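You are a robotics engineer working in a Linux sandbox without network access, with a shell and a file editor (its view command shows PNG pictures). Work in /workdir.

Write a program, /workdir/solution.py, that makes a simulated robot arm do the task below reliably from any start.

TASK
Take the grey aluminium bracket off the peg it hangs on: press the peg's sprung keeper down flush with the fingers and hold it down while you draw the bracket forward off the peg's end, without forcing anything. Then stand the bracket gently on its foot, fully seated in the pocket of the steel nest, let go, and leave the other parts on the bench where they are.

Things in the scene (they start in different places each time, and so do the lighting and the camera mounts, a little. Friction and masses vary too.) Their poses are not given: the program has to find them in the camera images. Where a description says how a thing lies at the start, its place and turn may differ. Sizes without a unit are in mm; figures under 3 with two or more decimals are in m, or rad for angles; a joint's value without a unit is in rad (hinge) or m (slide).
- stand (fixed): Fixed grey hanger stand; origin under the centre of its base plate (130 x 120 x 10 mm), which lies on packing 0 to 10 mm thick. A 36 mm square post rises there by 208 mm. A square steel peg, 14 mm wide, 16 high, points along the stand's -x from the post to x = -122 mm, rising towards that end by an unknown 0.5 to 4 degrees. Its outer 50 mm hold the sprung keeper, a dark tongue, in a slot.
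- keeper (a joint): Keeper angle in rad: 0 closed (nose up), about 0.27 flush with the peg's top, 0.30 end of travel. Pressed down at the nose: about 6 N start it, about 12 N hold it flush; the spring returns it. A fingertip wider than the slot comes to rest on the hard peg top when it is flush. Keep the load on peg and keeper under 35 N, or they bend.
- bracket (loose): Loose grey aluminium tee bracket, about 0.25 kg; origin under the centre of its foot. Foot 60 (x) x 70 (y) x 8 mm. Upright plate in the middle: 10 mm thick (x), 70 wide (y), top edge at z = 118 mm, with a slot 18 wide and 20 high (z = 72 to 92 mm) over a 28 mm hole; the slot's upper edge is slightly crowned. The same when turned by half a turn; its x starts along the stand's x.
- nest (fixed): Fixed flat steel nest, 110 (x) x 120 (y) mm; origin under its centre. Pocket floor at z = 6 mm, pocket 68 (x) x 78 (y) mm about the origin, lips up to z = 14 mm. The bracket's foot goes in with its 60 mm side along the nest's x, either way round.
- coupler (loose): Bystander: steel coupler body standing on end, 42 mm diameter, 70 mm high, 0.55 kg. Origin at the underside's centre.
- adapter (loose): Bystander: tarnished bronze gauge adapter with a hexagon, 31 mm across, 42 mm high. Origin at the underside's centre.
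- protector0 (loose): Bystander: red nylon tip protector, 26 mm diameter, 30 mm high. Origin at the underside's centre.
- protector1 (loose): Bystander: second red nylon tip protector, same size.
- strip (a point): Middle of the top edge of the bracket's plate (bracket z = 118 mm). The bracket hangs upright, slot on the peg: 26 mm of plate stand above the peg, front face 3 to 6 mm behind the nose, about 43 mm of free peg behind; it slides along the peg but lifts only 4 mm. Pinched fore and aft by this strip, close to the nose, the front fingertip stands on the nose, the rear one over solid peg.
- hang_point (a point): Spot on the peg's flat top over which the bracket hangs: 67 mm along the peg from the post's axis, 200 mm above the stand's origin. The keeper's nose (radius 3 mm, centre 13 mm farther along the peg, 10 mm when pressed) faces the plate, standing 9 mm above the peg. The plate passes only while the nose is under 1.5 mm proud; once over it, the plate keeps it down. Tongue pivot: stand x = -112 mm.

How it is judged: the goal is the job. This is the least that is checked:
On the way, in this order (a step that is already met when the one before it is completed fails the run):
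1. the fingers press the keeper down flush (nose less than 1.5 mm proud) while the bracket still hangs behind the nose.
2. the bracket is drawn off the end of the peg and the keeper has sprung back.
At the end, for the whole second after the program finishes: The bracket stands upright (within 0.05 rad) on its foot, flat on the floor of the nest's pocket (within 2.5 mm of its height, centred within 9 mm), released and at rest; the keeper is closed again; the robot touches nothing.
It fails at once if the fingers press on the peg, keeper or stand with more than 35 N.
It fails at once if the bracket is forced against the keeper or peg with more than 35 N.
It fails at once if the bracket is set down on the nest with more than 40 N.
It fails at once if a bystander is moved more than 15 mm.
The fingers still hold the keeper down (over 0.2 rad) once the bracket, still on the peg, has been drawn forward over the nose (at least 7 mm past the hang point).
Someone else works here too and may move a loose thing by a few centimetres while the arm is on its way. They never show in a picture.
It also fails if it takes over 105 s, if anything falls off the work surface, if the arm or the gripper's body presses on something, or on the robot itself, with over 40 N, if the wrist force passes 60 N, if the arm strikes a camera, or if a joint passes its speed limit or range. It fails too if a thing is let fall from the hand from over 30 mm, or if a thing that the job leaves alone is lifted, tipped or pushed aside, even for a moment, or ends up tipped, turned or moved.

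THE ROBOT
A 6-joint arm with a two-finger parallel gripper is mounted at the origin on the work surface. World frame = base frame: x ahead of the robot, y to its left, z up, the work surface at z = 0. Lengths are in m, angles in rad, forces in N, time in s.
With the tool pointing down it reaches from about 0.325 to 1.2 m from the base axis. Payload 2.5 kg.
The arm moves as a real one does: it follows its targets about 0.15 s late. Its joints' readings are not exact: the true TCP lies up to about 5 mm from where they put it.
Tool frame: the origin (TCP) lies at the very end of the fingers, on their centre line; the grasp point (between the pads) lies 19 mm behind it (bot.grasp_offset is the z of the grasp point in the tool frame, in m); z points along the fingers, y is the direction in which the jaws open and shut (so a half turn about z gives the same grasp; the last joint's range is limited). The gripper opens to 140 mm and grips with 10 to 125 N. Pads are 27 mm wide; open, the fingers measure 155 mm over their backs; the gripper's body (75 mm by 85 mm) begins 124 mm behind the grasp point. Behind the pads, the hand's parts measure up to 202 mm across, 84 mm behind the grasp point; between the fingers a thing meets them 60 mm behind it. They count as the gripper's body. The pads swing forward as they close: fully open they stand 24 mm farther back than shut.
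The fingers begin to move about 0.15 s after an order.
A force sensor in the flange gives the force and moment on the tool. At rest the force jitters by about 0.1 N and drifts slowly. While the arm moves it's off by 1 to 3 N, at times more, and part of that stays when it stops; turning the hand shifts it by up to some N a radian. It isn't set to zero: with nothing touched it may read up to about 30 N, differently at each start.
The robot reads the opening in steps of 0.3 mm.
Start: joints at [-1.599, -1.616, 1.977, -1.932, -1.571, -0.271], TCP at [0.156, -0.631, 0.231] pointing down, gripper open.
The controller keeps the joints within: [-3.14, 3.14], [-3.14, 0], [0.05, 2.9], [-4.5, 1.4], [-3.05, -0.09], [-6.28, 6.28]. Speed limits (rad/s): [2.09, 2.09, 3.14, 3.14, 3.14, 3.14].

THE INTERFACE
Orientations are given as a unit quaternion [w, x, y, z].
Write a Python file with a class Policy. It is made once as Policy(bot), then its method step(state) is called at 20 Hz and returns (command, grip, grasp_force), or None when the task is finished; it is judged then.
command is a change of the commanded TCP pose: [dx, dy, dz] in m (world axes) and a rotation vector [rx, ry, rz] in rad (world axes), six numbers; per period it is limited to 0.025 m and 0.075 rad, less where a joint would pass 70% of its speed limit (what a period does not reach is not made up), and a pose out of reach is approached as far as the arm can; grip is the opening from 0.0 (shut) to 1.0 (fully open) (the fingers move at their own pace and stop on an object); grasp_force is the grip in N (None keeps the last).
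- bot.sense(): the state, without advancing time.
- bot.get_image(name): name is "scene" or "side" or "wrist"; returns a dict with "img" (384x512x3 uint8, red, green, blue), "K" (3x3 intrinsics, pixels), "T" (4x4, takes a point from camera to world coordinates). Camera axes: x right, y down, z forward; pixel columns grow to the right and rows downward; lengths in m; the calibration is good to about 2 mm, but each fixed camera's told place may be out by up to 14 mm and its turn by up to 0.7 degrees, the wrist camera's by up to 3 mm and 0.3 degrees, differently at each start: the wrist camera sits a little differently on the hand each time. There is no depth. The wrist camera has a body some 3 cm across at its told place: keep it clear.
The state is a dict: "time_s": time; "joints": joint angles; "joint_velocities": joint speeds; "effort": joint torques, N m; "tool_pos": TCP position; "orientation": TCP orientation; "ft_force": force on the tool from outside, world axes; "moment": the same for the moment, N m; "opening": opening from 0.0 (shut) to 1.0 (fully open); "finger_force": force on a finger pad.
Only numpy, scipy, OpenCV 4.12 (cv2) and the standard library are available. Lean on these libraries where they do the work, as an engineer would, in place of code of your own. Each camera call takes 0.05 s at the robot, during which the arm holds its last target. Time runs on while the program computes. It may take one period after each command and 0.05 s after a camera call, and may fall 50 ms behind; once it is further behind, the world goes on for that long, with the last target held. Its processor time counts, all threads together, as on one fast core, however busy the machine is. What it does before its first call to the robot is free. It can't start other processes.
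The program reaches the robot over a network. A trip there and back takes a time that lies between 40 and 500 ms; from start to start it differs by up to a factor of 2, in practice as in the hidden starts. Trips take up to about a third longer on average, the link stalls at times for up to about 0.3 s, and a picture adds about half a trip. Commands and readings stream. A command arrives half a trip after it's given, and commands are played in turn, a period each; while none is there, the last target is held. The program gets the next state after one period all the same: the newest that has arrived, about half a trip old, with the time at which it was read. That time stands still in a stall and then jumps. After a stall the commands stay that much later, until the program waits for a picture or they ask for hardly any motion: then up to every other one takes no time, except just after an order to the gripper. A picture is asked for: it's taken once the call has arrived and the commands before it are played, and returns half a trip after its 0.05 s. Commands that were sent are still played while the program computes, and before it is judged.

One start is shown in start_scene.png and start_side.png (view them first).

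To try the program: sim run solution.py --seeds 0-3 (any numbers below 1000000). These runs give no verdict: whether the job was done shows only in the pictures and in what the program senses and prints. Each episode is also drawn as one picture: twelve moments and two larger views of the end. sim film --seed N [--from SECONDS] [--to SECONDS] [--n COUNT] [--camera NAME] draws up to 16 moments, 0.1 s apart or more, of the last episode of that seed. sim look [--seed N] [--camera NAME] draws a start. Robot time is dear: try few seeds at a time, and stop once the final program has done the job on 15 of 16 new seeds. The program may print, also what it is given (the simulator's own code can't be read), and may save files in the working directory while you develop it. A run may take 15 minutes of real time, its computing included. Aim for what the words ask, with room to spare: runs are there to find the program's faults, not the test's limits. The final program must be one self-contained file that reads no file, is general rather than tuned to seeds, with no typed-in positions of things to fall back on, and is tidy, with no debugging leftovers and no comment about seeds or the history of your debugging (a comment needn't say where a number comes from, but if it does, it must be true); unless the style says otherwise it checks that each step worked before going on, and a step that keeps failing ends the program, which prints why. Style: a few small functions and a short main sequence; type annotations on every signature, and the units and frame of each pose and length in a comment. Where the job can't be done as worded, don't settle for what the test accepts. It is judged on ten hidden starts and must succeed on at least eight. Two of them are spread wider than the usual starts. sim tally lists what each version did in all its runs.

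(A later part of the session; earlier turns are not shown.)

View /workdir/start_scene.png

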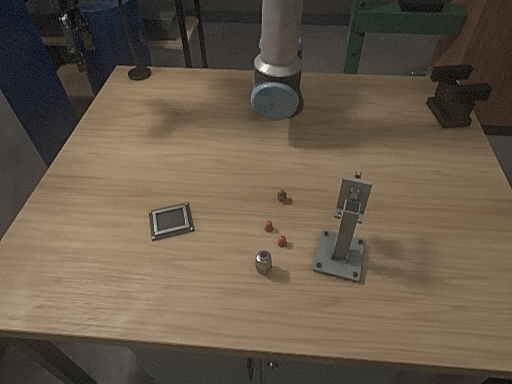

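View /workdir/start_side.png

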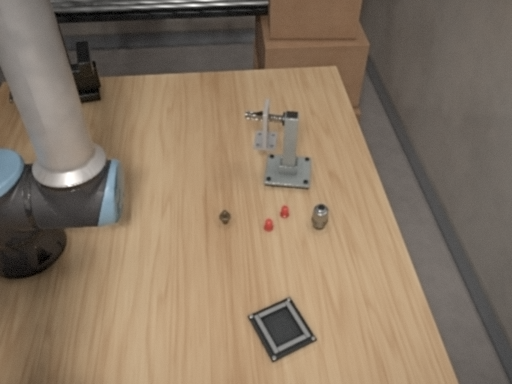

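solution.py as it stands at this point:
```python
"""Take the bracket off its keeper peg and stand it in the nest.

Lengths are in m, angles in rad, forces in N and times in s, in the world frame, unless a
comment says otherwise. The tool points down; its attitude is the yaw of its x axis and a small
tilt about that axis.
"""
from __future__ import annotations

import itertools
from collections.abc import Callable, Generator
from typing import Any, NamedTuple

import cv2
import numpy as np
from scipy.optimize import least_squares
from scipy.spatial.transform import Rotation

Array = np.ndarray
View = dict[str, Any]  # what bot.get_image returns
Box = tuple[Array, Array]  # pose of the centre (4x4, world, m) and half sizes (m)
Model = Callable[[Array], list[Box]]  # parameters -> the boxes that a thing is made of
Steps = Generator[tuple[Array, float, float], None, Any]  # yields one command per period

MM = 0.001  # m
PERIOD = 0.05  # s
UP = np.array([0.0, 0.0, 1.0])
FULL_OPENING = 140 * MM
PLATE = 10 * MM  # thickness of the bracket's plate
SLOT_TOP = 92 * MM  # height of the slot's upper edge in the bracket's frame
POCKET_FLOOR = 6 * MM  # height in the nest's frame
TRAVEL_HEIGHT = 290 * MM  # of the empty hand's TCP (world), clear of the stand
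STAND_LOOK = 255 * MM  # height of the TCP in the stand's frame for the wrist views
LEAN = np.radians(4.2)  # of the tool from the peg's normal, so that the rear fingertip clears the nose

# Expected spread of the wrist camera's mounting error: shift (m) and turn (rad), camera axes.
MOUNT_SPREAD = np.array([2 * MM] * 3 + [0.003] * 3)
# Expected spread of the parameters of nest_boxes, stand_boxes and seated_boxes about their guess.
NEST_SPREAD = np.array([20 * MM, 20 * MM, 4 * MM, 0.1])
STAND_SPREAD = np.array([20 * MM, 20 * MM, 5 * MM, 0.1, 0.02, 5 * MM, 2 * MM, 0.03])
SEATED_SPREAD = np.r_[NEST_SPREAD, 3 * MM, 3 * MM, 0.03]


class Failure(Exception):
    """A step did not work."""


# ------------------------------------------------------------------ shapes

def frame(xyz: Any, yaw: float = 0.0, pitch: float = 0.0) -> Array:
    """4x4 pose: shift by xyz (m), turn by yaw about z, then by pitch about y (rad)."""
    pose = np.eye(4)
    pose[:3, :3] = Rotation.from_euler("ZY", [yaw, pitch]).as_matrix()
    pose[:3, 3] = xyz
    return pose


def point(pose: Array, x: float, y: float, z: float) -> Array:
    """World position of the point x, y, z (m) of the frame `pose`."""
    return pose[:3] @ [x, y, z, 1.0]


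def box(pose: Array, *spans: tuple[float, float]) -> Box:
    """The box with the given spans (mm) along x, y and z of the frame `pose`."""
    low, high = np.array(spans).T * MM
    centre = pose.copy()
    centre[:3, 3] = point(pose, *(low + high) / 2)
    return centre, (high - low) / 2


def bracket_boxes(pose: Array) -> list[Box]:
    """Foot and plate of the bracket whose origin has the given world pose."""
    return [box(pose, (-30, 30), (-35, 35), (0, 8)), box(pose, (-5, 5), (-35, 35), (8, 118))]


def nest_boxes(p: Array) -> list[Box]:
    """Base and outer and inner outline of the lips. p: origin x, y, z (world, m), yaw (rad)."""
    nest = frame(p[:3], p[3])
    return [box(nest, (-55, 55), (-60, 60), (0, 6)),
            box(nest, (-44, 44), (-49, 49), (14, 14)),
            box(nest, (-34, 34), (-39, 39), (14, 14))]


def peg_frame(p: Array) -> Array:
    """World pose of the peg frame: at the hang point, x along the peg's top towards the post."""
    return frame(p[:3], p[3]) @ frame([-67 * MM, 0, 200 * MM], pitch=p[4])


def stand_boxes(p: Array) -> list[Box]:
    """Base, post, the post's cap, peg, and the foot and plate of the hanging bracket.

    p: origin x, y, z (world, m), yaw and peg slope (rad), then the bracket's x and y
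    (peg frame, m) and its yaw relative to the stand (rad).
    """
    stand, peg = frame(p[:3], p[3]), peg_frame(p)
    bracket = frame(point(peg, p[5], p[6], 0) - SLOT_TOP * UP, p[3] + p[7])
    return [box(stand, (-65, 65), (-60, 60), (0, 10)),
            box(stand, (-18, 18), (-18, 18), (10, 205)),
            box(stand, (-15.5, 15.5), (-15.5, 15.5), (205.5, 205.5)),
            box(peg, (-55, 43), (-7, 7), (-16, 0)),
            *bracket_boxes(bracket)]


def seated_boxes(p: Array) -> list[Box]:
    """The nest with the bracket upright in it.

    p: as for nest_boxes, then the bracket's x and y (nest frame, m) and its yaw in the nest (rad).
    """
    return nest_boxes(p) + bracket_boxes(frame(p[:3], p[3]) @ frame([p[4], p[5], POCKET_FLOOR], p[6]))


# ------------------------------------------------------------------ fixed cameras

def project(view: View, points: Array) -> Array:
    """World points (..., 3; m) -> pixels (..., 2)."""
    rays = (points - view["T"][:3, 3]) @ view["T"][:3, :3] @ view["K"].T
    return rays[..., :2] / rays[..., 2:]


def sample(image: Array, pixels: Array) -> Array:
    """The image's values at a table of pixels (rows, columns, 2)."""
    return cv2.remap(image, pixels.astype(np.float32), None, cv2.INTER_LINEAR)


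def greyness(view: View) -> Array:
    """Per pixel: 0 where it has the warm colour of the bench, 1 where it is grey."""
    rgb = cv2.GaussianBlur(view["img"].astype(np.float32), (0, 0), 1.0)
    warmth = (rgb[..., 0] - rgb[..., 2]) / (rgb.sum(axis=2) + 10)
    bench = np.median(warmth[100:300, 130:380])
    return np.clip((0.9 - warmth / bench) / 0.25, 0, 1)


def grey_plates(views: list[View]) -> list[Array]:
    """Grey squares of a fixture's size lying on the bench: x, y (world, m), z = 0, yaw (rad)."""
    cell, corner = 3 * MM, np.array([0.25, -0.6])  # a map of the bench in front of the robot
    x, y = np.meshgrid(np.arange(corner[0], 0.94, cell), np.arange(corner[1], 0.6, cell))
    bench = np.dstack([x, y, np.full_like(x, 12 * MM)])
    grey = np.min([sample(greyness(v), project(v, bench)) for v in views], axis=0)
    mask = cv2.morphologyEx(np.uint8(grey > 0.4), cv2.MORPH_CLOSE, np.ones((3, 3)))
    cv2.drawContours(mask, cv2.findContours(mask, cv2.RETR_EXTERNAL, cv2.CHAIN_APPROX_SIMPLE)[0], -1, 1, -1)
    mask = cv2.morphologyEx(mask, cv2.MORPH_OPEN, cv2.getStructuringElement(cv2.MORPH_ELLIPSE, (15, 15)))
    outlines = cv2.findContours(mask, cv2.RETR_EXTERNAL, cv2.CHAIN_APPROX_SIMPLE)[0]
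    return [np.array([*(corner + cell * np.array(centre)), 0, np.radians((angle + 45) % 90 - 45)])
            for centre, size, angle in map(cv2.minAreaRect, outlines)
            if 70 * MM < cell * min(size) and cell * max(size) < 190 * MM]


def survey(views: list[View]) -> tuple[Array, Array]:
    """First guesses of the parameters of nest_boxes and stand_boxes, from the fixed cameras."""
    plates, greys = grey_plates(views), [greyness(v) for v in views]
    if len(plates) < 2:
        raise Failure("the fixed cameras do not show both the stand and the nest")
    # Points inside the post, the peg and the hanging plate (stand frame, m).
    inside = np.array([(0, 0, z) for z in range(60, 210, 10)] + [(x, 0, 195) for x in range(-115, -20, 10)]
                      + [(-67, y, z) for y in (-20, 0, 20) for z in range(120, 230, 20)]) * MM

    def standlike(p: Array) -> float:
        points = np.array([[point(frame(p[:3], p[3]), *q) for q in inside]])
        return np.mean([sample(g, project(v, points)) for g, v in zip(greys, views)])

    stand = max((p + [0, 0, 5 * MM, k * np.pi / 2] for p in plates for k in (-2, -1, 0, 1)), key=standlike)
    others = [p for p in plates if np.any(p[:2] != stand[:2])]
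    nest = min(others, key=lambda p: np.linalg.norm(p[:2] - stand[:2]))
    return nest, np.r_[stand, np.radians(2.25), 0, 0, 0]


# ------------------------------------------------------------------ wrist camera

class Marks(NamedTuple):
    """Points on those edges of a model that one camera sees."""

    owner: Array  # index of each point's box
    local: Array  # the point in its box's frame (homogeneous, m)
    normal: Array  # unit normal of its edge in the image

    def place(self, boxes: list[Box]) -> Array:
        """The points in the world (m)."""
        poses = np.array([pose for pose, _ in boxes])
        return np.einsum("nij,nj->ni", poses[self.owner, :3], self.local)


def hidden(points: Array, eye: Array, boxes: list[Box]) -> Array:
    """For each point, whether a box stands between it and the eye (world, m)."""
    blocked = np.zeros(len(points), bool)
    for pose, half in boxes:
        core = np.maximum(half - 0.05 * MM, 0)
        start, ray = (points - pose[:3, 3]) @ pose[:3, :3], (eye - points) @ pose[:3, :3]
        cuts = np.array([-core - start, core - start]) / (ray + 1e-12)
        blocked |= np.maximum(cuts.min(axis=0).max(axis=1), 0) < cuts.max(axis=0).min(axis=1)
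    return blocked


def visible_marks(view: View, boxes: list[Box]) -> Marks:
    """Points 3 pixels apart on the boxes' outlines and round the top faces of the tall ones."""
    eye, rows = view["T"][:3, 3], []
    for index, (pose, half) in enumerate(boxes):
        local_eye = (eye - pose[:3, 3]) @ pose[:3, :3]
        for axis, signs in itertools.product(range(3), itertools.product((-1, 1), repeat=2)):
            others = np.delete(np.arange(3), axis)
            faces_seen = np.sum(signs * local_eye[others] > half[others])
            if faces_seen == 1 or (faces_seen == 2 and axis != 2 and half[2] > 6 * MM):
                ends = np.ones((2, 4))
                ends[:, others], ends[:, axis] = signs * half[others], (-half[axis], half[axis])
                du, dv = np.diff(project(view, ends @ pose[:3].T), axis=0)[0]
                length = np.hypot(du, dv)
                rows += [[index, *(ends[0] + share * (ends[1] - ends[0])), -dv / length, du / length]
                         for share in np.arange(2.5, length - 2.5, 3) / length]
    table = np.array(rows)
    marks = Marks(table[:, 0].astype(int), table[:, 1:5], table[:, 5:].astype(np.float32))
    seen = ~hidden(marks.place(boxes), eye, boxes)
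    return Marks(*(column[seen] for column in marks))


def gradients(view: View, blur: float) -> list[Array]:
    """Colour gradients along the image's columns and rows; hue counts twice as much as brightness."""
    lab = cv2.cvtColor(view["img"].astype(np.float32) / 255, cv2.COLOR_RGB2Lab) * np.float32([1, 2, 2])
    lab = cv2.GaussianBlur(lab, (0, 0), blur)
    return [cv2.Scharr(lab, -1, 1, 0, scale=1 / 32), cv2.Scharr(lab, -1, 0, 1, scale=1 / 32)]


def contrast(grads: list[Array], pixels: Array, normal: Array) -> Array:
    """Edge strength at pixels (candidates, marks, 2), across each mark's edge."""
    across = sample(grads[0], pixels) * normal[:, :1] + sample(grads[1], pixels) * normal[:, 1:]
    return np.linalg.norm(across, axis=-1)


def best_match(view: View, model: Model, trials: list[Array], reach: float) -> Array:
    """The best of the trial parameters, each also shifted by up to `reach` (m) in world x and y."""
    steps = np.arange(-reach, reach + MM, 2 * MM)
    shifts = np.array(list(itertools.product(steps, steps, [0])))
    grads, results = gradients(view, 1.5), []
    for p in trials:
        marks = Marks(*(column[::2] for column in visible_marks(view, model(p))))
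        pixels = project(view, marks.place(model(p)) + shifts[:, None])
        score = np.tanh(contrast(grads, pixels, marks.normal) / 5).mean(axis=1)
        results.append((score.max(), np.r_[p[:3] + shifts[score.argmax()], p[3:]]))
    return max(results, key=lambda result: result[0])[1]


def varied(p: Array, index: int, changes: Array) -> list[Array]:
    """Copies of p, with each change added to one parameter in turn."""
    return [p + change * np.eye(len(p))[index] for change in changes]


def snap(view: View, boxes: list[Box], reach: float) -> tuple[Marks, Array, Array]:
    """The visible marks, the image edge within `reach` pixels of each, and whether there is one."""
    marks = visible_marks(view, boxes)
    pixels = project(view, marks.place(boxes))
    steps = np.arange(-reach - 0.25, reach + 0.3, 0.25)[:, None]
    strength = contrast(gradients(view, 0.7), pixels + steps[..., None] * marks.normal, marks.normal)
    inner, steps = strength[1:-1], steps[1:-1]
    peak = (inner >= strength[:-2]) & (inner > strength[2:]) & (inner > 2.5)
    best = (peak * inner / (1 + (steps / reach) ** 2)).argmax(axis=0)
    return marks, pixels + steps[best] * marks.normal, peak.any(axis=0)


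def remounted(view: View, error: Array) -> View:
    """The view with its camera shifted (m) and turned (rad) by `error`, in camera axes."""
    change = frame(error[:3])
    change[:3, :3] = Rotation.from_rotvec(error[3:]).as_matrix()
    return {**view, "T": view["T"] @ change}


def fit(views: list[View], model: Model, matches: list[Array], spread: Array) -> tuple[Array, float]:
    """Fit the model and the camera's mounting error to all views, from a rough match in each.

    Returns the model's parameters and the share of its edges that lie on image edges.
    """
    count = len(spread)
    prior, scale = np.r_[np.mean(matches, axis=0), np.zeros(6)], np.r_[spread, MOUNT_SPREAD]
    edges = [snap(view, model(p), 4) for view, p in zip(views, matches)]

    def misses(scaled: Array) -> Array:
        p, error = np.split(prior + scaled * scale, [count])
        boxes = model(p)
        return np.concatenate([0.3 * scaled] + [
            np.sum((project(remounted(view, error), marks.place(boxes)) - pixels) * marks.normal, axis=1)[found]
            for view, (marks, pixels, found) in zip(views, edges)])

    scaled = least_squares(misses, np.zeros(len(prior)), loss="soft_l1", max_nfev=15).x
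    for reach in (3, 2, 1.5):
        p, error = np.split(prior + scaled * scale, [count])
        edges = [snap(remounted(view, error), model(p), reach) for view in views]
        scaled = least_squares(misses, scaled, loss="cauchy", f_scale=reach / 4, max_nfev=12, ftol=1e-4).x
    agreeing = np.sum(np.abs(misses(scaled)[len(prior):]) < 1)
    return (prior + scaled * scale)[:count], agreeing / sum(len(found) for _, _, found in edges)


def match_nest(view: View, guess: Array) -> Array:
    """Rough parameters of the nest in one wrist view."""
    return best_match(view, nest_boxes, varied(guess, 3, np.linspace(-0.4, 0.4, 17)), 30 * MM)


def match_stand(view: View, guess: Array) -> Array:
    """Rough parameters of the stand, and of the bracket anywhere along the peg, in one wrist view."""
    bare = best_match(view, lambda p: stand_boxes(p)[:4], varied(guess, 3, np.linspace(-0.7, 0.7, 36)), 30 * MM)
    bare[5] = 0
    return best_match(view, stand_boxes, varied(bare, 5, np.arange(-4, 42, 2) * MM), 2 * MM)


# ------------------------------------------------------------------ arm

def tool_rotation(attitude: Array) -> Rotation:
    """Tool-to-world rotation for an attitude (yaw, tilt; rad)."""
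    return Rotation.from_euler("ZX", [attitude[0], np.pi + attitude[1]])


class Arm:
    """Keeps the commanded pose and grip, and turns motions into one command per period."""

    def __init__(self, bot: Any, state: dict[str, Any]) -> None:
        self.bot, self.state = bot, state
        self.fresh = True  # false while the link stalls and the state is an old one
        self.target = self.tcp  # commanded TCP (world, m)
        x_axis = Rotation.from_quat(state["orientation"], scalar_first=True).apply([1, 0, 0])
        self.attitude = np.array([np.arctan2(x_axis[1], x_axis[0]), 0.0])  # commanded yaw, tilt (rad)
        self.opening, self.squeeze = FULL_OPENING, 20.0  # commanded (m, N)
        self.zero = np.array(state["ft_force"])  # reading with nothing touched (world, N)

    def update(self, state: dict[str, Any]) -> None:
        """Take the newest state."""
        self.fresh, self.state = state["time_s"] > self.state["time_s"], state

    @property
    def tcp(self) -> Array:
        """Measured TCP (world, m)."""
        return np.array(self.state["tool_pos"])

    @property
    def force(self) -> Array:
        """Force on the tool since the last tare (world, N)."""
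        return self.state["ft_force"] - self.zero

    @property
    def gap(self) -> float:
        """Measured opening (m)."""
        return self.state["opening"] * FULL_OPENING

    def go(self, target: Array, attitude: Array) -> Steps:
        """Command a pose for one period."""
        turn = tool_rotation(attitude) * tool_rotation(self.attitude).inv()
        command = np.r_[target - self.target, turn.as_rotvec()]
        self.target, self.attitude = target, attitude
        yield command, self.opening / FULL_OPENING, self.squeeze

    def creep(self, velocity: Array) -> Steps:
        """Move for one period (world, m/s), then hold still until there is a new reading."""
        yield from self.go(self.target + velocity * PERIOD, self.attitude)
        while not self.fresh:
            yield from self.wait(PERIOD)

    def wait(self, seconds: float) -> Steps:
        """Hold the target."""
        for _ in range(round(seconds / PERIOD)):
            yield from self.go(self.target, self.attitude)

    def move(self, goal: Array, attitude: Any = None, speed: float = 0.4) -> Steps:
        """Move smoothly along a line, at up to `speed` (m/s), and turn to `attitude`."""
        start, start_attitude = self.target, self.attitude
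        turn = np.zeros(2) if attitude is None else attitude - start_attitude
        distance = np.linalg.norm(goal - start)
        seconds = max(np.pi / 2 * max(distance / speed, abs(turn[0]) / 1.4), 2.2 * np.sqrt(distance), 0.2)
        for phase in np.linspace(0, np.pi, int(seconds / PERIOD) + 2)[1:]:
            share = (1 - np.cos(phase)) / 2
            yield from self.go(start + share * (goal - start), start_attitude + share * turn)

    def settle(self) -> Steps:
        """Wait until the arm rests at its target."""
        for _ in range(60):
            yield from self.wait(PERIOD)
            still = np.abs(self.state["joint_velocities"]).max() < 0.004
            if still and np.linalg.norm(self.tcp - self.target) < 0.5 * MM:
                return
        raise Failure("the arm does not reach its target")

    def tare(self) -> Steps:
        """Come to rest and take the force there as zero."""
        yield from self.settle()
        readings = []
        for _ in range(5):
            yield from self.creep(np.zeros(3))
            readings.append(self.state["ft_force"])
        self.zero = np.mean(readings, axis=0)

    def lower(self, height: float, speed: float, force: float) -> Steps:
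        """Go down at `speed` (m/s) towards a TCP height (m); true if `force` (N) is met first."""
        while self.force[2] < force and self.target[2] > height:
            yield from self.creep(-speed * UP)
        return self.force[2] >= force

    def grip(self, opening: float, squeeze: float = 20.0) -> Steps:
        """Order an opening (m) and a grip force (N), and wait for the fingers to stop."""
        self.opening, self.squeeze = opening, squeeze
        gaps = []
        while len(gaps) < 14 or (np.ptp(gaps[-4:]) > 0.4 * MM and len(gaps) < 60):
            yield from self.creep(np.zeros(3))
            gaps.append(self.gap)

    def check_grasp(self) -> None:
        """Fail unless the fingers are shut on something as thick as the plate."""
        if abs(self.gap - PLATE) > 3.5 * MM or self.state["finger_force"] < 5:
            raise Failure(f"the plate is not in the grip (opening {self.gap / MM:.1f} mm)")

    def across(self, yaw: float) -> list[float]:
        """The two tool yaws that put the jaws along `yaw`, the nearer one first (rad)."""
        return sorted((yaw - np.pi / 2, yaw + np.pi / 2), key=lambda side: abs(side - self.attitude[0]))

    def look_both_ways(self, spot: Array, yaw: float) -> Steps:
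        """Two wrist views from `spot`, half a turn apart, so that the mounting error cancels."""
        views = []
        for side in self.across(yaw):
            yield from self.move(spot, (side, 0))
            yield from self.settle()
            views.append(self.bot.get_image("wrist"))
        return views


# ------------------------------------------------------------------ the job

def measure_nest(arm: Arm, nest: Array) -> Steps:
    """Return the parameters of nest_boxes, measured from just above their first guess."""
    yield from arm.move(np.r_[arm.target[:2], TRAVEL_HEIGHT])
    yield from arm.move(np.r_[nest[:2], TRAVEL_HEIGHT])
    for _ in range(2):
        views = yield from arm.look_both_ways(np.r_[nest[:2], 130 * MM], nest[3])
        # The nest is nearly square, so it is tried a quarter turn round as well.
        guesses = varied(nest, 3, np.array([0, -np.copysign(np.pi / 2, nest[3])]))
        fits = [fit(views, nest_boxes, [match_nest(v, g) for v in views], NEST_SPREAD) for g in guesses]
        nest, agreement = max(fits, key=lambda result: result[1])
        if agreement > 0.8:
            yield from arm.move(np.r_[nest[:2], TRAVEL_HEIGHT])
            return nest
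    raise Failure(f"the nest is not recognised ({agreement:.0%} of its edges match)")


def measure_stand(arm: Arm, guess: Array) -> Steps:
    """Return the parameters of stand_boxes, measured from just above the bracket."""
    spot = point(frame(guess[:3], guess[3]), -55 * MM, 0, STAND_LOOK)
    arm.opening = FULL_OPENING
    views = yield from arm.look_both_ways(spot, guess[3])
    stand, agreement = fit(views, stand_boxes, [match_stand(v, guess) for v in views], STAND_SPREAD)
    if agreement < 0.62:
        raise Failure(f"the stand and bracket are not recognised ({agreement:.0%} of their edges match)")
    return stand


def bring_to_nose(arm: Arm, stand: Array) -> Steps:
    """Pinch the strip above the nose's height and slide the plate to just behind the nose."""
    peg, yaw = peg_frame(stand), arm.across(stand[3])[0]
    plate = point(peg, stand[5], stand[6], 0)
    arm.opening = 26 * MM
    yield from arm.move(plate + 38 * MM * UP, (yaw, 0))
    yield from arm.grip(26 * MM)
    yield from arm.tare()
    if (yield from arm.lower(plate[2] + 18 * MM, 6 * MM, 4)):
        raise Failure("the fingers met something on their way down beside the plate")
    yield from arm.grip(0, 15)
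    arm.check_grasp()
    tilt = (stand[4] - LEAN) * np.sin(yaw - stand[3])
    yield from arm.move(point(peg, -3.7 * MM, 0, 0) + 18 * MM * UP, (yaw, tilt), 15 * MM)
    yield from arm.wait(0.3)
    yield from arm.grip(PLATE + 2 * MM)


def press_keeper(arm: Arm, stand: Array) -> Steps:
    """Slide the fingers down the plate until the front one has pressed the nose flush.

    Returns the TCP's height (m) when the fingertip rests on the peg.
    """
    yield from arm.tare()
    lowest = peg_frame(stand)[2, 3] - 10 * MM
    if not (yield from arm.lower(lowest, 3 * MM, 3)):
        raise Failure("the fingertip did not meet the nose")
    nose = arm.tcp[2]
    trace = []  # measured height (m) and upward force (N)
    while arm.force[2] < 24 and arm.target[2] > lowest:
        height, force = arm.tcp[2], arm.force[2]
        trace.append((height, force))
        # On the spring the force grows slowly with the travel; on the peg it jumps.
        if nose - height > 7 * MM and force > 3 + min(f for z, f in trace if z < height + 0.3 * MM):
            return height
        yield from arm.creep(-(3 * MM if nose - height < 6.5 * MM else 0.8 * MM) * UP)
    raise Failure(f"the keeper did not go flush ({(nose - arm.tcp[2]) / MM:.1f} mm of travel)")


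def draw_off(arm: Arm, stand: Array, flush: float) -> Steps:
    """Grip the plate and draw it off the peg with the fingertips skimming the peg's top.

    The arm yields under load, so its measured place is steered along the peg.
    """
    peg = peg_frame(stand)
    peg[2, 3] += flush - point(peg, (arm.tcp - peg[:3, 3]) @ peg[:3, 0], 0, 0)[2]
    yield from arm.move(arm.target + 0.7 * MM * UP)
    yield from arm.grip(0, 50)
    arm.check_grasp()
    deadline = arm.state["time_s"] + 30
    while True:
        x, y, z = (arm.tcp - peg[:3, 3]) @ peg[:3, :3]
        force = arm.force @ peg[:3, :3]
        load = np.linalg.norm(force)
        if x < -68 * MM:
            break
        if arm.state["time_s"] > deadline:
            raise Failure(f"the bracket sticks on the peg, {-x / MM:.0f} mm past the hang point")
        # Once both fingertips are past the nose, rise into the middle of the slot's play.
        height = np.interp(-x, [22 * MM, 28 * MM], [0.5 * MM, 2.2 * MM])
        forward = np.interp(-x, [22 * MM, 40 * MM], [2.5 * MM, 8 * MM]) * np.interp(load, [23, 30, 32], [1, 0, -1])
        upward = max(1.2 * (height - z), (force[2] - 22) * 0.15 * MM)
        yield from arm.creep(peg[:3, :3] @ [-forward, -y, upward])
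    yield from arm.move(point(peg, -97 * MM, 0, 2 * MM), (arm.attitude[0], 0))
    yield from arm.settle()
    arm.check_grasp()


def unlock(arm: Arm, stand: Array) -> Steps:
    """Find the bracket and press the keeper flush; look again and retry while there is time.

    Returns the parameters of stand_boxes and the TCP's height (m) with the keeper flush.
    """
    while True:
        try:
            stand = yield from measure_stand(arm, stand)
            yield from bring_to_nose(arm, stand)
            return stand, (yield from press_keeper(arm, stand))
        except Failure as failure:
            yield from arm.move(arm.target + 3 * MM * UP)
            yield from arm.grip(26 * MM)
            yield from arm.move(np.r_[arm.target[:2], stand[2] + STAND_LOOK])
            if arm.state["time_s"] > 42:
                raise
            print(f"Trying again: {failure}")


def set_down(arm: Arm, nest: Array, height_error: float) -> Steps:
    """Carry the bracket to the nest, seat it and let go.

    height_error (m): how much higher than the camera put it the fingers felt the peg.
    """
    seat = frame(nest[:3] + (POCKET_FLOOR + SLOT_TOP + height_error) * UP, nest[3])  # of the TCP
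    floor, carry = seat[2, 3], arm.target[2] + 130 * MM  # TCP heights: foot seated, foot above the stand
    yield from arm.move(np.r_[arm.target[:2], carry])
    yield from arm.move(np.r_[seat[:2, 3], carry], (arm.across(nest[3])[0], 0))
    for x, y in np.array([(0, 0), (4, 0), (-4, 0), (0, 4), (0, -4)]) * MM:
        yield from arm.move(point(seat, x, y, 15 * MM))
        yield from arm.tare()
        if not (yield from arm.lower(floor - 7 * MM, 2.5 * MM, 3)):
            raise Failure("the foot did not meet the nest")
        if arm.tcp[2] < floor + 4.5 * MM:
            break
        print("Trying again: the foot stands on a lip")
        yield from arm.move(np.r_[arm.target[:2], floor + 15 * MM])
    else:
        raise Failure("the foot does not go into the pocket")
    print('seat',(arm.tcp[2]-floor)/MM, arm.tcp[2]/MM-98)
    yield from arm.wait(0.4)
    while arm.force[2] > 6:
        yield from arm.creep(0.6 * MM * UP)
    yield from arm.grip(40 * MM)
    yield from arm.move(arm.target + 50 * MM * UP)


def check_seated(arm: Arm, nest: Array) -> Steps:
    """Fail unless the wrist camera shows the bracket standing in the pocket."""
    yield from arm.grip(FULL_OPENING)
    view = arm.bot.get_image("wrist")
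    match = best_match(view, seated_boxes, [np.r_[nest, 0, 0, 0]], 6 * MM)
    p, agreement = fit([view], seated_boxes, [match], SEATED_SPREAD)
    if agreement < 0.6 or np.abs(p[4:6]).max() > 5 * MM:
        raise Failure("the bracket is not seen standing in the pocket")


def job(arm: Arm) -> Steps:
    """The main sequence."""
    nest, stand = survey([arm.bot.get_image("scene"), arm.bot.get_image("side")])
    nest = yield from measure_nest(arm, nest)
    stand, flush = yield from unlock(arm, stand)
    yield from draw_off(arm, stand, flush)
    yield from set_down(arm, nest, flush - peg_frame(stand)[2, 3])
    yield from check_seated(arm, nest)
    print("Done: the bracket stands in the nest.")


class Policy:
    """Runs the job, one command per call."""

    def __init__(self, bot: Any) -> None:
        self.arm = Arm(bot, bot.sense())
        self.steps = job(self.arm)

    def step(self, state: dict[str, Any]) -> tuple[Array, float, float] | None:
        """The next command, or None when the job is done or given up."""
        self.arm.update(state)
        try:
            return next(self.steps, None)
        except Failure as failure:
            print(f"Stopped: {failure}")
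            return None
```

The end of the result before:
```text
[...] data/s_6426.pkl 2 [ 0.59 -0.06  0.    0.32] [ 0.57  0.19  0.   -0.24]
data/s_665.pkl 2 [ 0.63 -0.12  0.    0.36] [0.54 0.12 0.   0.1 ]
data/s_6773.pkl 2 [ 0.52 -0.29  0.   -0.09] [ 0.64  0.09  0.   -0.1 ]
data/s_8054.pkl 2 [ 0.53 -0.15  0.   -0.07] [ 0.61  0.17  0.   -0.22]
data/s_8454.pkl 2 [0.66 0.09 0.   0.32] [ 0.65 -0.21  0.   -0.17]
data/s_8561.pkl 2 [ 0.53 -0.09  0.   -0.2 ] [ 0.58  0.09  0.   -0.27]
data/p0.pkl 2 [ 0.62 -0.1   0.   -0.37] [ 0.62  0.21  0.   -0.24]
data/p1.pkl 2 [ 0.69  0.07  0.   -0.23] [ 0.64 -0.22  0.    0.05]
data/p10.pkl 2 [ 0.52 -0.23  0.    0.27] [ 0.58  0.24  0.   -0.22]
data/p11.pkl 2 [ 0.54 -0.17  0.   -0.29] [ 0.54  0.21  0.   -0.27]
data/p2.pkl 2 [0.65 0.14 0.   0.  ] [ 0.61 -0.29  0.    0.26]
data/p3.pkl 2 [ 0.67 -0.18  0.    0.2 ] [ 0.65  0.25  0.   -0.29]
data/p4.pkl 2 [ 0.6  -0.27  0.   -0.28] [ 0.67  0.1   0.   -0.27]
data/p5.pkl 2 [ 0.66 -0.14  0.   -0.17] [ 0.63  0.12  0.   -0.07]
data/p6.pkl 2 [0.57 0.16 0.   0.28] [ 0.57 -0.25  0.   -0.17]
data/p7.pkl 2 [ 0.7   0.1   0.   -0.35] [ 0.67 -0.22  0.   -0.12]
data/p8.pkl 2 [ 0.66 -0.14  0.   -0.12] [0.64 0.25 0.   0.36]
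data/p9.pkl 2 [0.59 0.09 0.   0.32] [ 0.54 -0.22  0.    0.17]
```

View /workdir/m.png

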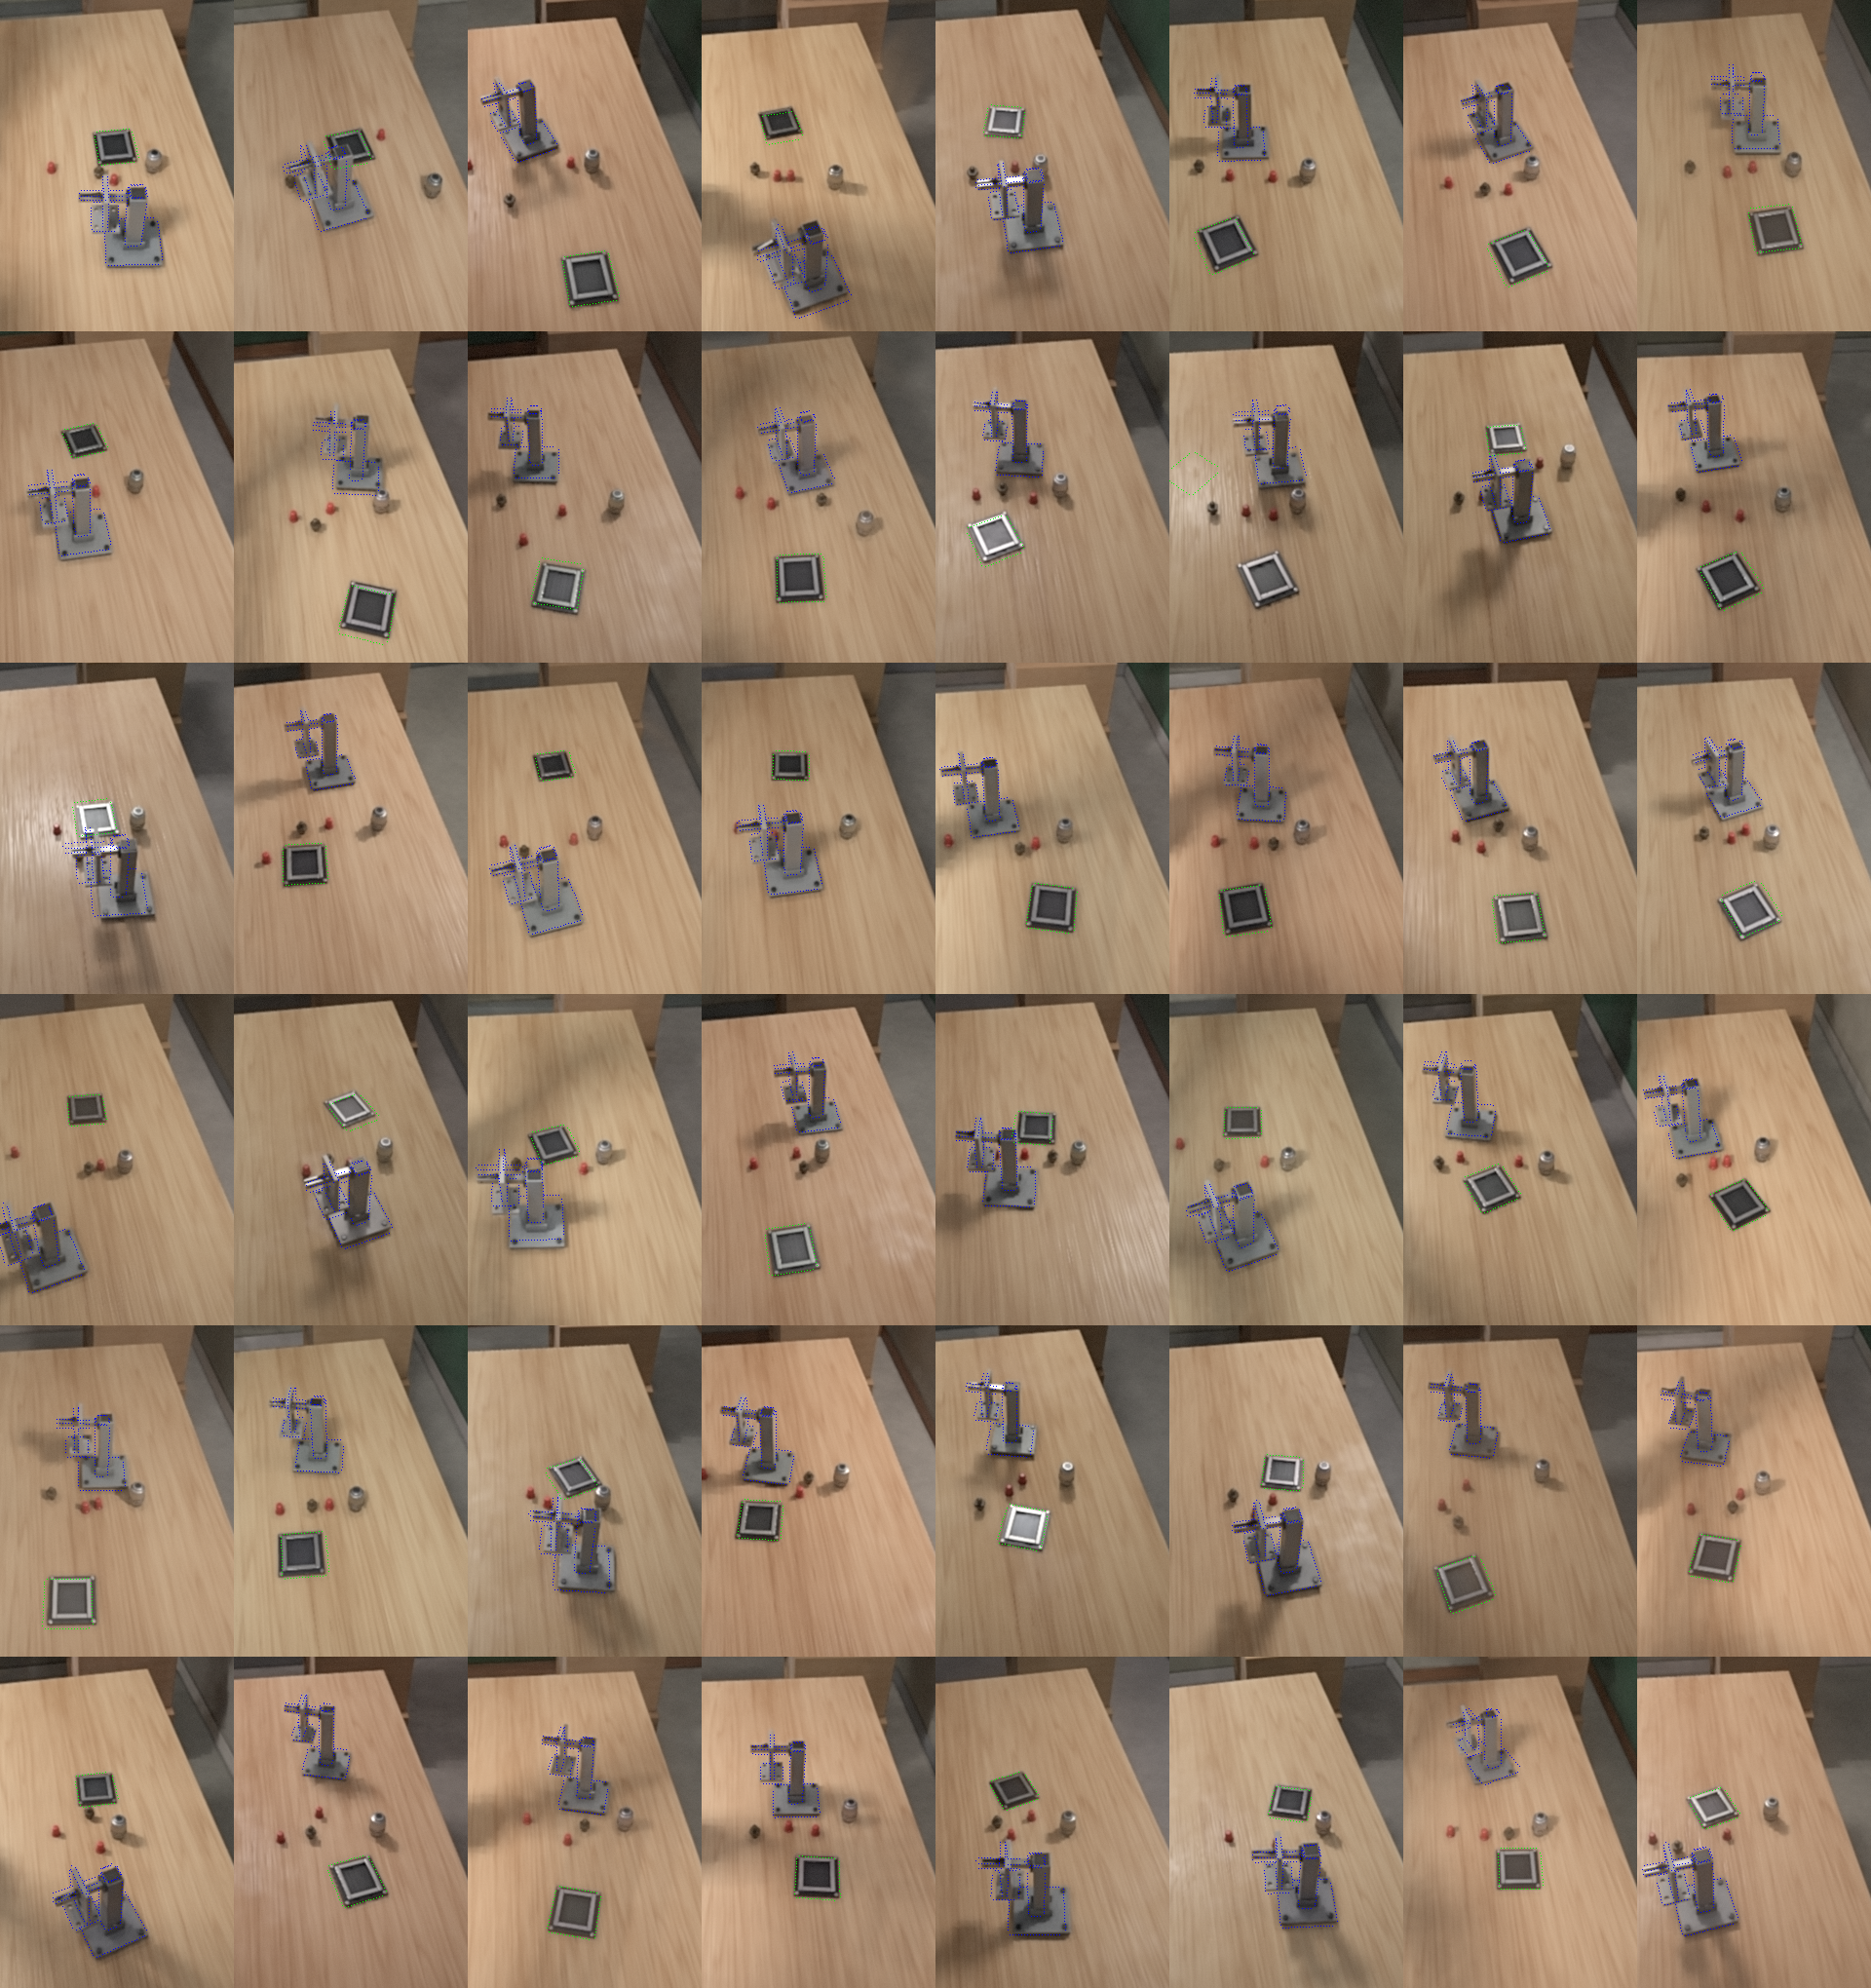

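```bash
cd /workdir; python3 - <<'E'
s=open('solution.py').read()
# move the fixed-camera search after the edge tools
a=s.index("def greyness"); b=s.index("# ------------------------------------------------------------------ wrist camera")
s=s[:a]+s[b:]
s=s.replace("# ------------------------------------------------------------------ wrist camera\n\n","").replace("------ fixed cameras","------ edge matching")
new='''# ------------------------------------------------------------------ finding things

def warmth(view: View) -> Array:
    """Per pixel: about 1 where it has the warm colour of the bench, 0 where it is grey."""
    rgb = cv2.GaussianBlur(view["img"].astype(np.float32), (0, 0), 1.0)
    red_over_blue = (rgb[..., 0] - rgb[..., 2]) / (rgb.sum(axis=2) + 10)
    return red_over_blue / np.median(red_over_blue[100:300, 130:380])


def grey_plates(views: list[View]) -> list[Array]:
    """Grey patches of a fixture's size on the bench: x, y, z = 0 (world, m) and yaw (rad)."""
    cell, corner = 3 * MM, np.array([0.25, -0.6])  # a map of the bench in front of the robot
    x, y = np.meshgrid(np.arange(corner[0], 0.94, cell), np.arange(corner[1], 0.6, cell))
    bench = np.dstack([x, y, np.full_like(x, 12 * MM)])
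    grey = np.min([sample(1 - warmth(view), project(view, bench)) for view in views], axis=0)
    disc, plates = cv2.getStructuringElement(cv2.MORPH_ELLIPSE, (15, 15)), []
    for level in (0.15, 0.25, 0.45):  # glare makes the bench greyer, reflections make metal warmer
        mask = binary_fill_holes(binary_closing(grey > level, np.ones((3, 3))))
        mask = cv2.morphologyEx(mask.astype(np.uint8), cv2.MORPH_OPEN, disc)
        outlines, _ = cv2.findContours(mask, cv2.RETR_EXTERNAL, cv2.CHAIN_APPROX_SIMPLE)
        plates += [np.array([*(corner + cell * np.array(centre)), 0, np.radians((angle + 45) % 90 - 45)])
                   for centre, size, angle in map(cv2.minAreaRect, outlines)
                   if 70 * MM < cell * min(size) and cell * max(size) < 190 * MM]
    return plates


def likeliest(views: list[View], model: Model, guesses: list[Array], name: str) -> Array:
    """The guess that matches best in all views."""
    if not guesses:
        raise Failure(f"the fixed cameras do not show the {name}")
    scores = np.mean([[score for score, _ in matches(view, model, guesses, 20 * MM)] for view in views], axis=0)
    return guesses[scores.argmax()]


def survey(views: list[View]) -> tuple[Array, Array]:
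    """First guesses of the parameters of nest_boxes and stand_boxes, from the fixed cameras."""
    plates = grey_plates(views)
    stands = [np.r_[p[:2], 5 * MM, p[3] + quarter * np.pi / 2, np.radians(2.25), 0, 0, 0]
              for p in plates for quarter in (-1, 0, 1)]
    stand = likeliest(views, stand_boxes, stands, "stand")
    nests = [p for p in plates if np.linalg.norm(p[:2] - stand[:2]) > 100 * MM]
    return likeliest(views, nest_boxes, nests, "nest"), stand


'''
s=s.replace("def match_nest(",new+"def match_nest(")
a=s.index("def best_match"); b=s.index("def varied")
s=s[:a]+'''def matches(view: View, model: Model, trials: list[Array], reach: float) -> list[tuple[float, Array]]:
    """Score (0 to 1) and parameters of each trial at its best shift within `reach` (world x, y; m)."""
    steps = np.arange(-reach, reach + MM, 2 * MM)
    shifts = np.array(list(itertools.product(steps, steps, [0])))
    grads, results = gradients(view, 1.5), []
    for p in trials:
        marks = Marks(*(column[::2] for column in visible_marks(view, model(p))))
        pixels = project(view, marks.place(model(p)) + shifts[:, None])
        score = np.tanh(contrast(grads, pixels, marks.normal) / 5).mean(axis=1)
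        results.append((score.max(), np.r_[p[:3] + shifts[score.argmax()], p[3:]]))
    return results


def best_match(view: View, model: Model, trials: list[Array], reach: float) -> Array:
    """The parameters of the best of the matches."""
    return max(matches(view, model, trials, reach), key=lambda result: result[0])[1]


'''+s[b:]
s=s.replace("matches: list[Array], spread","rough: list[Array], spread").replace("np.mean(matches, axis=0)","np.mean(rough, axis=0)").replace("zip(views, matches)","zip(views, rough)")
s=s.replace("from scipy.optimize","from scipy.ndimage import binary_closing, binary_fill_holes\nfrom scipy.optimize")
s=s.replace('''def measure_nest(arm: Arm, nest: Array) -> Steps:
    """Return the parameters of nest_boxes, measured from just above their first guess."""
''','''def measure_nest(arm: Arm, nest: Array, stand: Array) -> Steps:
    """Return the parameters of nest_boxes, measured from above the first guess."""
    room = min(np.linalg.norm(pose[:2, 3] - nest[:2]) for pose, _ in stand_boxes(stand))
    height = 130 * MM if room > 200 * MM else STAND_LOOK  # the turning hand must clear the stand
''').replace("np.r_[nest[:2], 130 * MM]","np.r_[nest[:2], height]").replace("measure_nest(arm, nest)","measure_nest(arm, nest, stand)")
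open('solution.py','w').write(s)
E
cat > sv2.py <<'E'
import solution
from solution import *
import pickle,glob,time
sets=[(f,pickle.load(open(f,'rb'))) for f in sorted(glob.glob('data/s_*'))]+[(f,(lambda d:[d['scene'],d['side']])(pickle.load(open(f,'rb')))) for f in sorted(glob.glob('data/p*'))]
def lk(views,model,g,name):
    sc=np.mean([[s for s,_ in matches(v,model,g,.02)] for v in views],0); b=g[sc.argmax()]
    o=[s for s,p in zip(sc,g) if np.linalg.norm(p[:2]-b[:2])>.05]; y=[s for s,p in zip(sc,g) if np.linalg.norm(p[:2]-b[:2])<.05 and abs(p[3]-b[3])>.8]
    print(f'{name} {b[[0,1,3]].round(2)} {sc.max():.2f} other {max(o+[0]):.2f} yaw {max(y+[0]):.2f}',end=' | '); return b
solution.likeliest=lk
for f,V in sets:
    t=time.time(); survey(V); print(f,round(time.time()-t,2))
E
OMP_NUM_THREADS=1 python3 sv2.py
```

```text
stand [ 0.66 -0.21 -0.09] 0.73 other 0.31 yaw 0.57 | nest [0.67 0.09 0.  ] 0.90 other 0.00 yaw 0.00 | data/s_10541.pkl 0.35
stand [ 0.61 -0.11  0.16] 0.63 other 0.29 yaw 0.41 | nest [0.68 0.08 0.12] 0.80 other 0.00 yaw 0.00 | data/s_1089.pkl 0.24
stand [0.55 0.17 0.31] 0.71 other 0.31 yaw 0.49 | nest [ 0.65 -0.28  0.  ] 0.84 other 0.00 yaw 0.00 | data/s_11651.pkl 0.23
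stand [ 0.59 -0.29  0.21] 0.62 other 0.29 yaw 0.40 | nest [0.58 0.24 0.12] 0.88 other 0.00 yaw 0.00 | data/s_12052.pkl 0.22
stand [ 0.61 -0.2   0.  ] 0.68 other 0.27 yaw 0.44 | nest [ 0.59  0.17 -0.24] 0.90 other 0.00 yaw 0.00 | data/s_1210.pkl 0.25
stand [ 0.59  0.13 -0.09] 0.67 other 0.31 yaw 0.46 | nest [ 0.52 -0.19  0.32] 0.89 other 0.00 yaw 0.00 | data/s_12340.pkl 0.25
stand [0.66 0.14 0.24] 0.62 other 0.29 yaw 0.44 | nest [ 0.63 -0.24  0.24] 0.88 other 0.00 yaw 0.00 | data/s_13201.pkl 0.24
stand [ 0.68  0.11 -0.12] 0.62 other 0.27 yaw 0.41 | nest [ 0.68 -0.2   0.07] 0.85 other 0.00 yaw 0.00 | data/s_1464.pkl 0.25
stand [ 0.59 -0.12  0.  ] 0.64 other 0.26 yaw 0.45 | nest [0.64 0.21 0.15] 0.88 other 0.00 yaw 0.00 | data/s_1791.pkl 0.23
stand [ 0.7   0.12 -0.22] 0.65 other 0.38 yaw 0.43 | nest [ 0.65 -0.29 -0.39] 0.93 other 0.00 yaw 0.00 | data/s_1981.pkl 0.25
stand [ 0.58  0.16 -0.18] 0.68 other 0.32 yaw 0.46 | nest [ 0.58 -0.25 -0.32] 0.85 other 0.00 yaw 0.00 | data/s_2000.pkl 0.23
stand [0.65 0.07 0.12] 0.64 other 0.34 yaw 0.42 | nest [ 0.58 -0.25 -0.1 ] 0.92 other 0.00 yaw 0.00 | data/s_2418.pkl 0.25
stand [ 0.61  0.15 -0.2 ] 0.69 other 0.31 yaw 0.44 | nest [ 0.51 -0.11  0.29] 0.86 other 0.00 yaw 0.00 | data/s_251.pkl 0.25
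stand [0.67 0.11 0.  ] 0.70 other 0.30 yaw 0.44 | nest [ 0.6  -0.23  0.29] 0.89 other 0.28 yaw 0.00 | data/s_2715.pkl 0.26
stand [ 0.65 -0.04  0.11] 0.67 other 0.28 yaw 0.47 | nest [0.66 0.27 0.  ] 0.89 other 0.00 yaw 0.00 | data/s_3084.pkl 0.25
stand [0.58 0.2  0.14] 0.70 other 0.28 yaw 0.46 | nest [ 0.58 -0.22  0.4 ] 0.90 other 0.00 yaw 0.00 | data/s_3166.pkl 0.26
stand [ 0.65 -0.18  0.  ] 0.63 other 0.28 yaw 0.44 | nest [0.62 0.07 0.  ] 0.83 other 0.00 yaw 0.00 | data/s_3839.pkl 0.26
stand [0.67 0.24 0.06] 0.63 other 0.32 yaw 0.43 | nest [ 0.56 -0.08 -0.09] 0.86 other 0.00 yaw 0.00 | data/s_437.pkl 0.24
stand [ 0.56 -0.2   0.16] 0.67 other 0.28 yaw 0.42 | nest [0.64 0.3  0.08] 0.86 other 0.00 yaw 0.00 | data/s_4477.pkl 0.25
stand [ 0.61 -0.13  0.07] 0.67 other 0.27 yaw 0.43 | nest [ 0.65  0.25 -0.11] 0.88 other 0.00 yaw 0.00 | data/s_4525.pkl 0.25
stand [0.53 0.09 0.08] 0.67 other 0.32 yaw 0.43 | nest [ 0.65 -0.21 -0.24] 0.87 other 0.00 yaw 0.00 | data/s_4700.pkl 0.26
stand [ 0.64  0.13 -0.21] 0.61 other 0.33 yaw 0.39 | nest [ 0.56 -0.2   0.  ] 0.87 other 0.00 yaw 0.00 | data/s_4844.pkl 0.25
stand [0.58 0.14 0.27] 0.69 other 0.32 yaw 0.46 | nest [ 0.64 -0.23  0.08] 0.86 other 0.00 yaw 0.00 | data/s_4917.pkl 0.27
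stand [0.63 0.14 0.31] 0.62 other 0.28 yaw 0.42 | nest [ 0.63 -0.22  0.36] 0.89 other 0.00 yaw 0.00 | data/s_5008.pkl 0.29
stand [ 0.5  -0.27  0.2 ] 0.60 other 0.26 yaw 0.39 | nest [ 0.65  0.21 -0.08] 0.82 other 0.00 yaw 0.00 | data/s_54.pkl 0.28
stand [ 0.63 -0.17  0.21] 0.65 other 0.26 yaw 0.42 | nest [0.69 0.19 0.35] 0.87 other 0.00 yaw 0.00 | data/s_540.pkl 0.29
stand [ 0.53 -0.18  0.  ] 0.70 other 0.27 yaw 0.47 | nest [0.59 0.07 0.29] 0.87 other 0.00 yaw 0.00 | data/s_578.pkl 0.27
stand [0.69 0.17 0.  ] 0.69 other 0.32 yaw 0.46 | nest [ 0.55 -0.26  0.06] 0.82 other 0.00 yaw 0.00 | data/s_6207.pkl 0.29
stand [ 0.56 -0.08 -0.18] 0.62 other 0.30 yaw 0.44 | nest [ 0.65  0.13 -0.19] 0.88 other 0.00 yaw 0.00 | data/s_6322.pkl 0.28
stand [ 0.55 -0.24  0.23] 0.63 other 0.30 yaw 0.40 | nest [ 0.59  0.16 -0.11] 0.83 other 0.00 yaw 0.00 | data/s_6402.pkl 0.28
stand [ 0.57  0.18 -0.27] 0.75 other 0.35 yaw 0.50 | nest [ 0.6  -0.06  0.32] 0.88 other 0.00 yaw 0.00 | data/s_6426.pkl 0.29
stand [0.54 0.12 0.1 ] 0.64 other 0.33 yaw 0.44 | nest [ 0.63 -0.12  0.37] 0.90 other 0.00 yaw 0.00 | data/s_665.pkl 0.29
stand [ 0.64  0.09 -0.09] 0.61 other 0.33 yaw 0.40 | nest [ 0.52 -0.29 -0.11] 0.85 other 0.00 yaw 0.00 | data/s_6773.pkl 0.27
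stand [ 0.61  0.17 -0.24] 0.67 other 0.32 yaw 0.44 | nest [ 0.53 -0.15 -0.07] 0.87 other 0.00 yaw 0.00 | data/s_8054.pkl 0.25
stand [ 0.65 -0.21 -0.17] 0.63 other 0.28 yaw 0.47 | nest [0.67 0.09 0.34] 0.85 other 0.00 yaw 0.00 | data/s_8454.pkl 0.27
stand [ 0.58  0.09 -0.28] 0.66 other 0.38 yaw 0.49 | nest [ 0.53 -0.09 -0.2 ] 0.87 other 0.00 yaw 0.00 | data/s_8561.pkl 0.24
stand [ 0.63  0.2  -0.24] 0.73 other 0.36 yaw 0.47 | nest [ 0.62 -0.1  -0.35] 0.89 other 0.00 yaw 0.00 | data/p0.pkl 0.26
stand [ 0.64 -0.22  0.  ] 0.63 other 0.31 yaw 0.46 | nest [ 0.69  0.07 -0.24] 0.89 other 0.00 yaw 0.00 | data/p1.pkl 0.25
stand [ 0.58  0.24 -0.23] 0.69 other 0.28 yaw 0.44 | nest [ 0.52 -0.23  0.28] 0.74 other 0.00 yaw 0.00 | data/p10.pkl 0.22
stand [ 0.54  0.21 -0.27] 0.61 other 0.31 yaw 0.42 | nest [ 0.54 -0.17 -0.3 ] 0.89 other 0.00 yaw 0.00 | data/p11.pkl 0.24
stand [ 0.61 -0.29  0.27] 0.62 other 0.27 yaw 0.41 | nest [ 0.65  0.14 -0.06] 0.89 other 0.00 yaw 0.00 | data/p2.pkl 0.27
stand [ 0.65  0.25 -0.28] 0.71 other 0.29 yaw 0.46 | nest [ 0.67 -0.18  0.17] 0.86 other 0.00 yaw 0.00 | data/p3.pkl 0.26
stand [ 0.67  0.1  -0.27] 0.62 other 0.33 yaw 0.40 | nest [ 0.6  -0.26 -0.28] 0.84 other 0.00 yaw 0.00 | data/p4.pkl 0.26
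stand [ 0.64  0.12 -0.08] 0.75 other 0.33 yaw 0.48 | nest [ 0.66 -0.14 -0.14] 0.87 other 0.00 yaw 0.00 | data/p5.pkl 0.24
stand [ 0.58 -0.25 -0.14] 0.62 other 0.25 yaw 0.43 | nest [0.57 0.15 0.26] 0.83 other 0.00 yaw 0.00 | data/p6.pkl 0.26
stand [ 0.67 -0.22 -0.12] 0.66 other 0.32 yaw 0.46 | nest [ 0.7   0.1  -0.34] 0.90 other 0.00 yaw 0.00 | data/p7.pkl 0.25
stand [0.63 0.25 0.24] 0.56 other 0.32 yaw 0.42 | nest [ 0.67 -0.14 -0.12] 0.89 other 0.00 yaw 0.00 | data/p8.pkl 0.23
stand [ 0.54 -0.22  0.17] 0.64 other 0.27 yaw 0.45 | nest [0.59 0.09 0.34] 0.89 other 0.00 yaw 0.00 | data/p9.pkl 0.24
```

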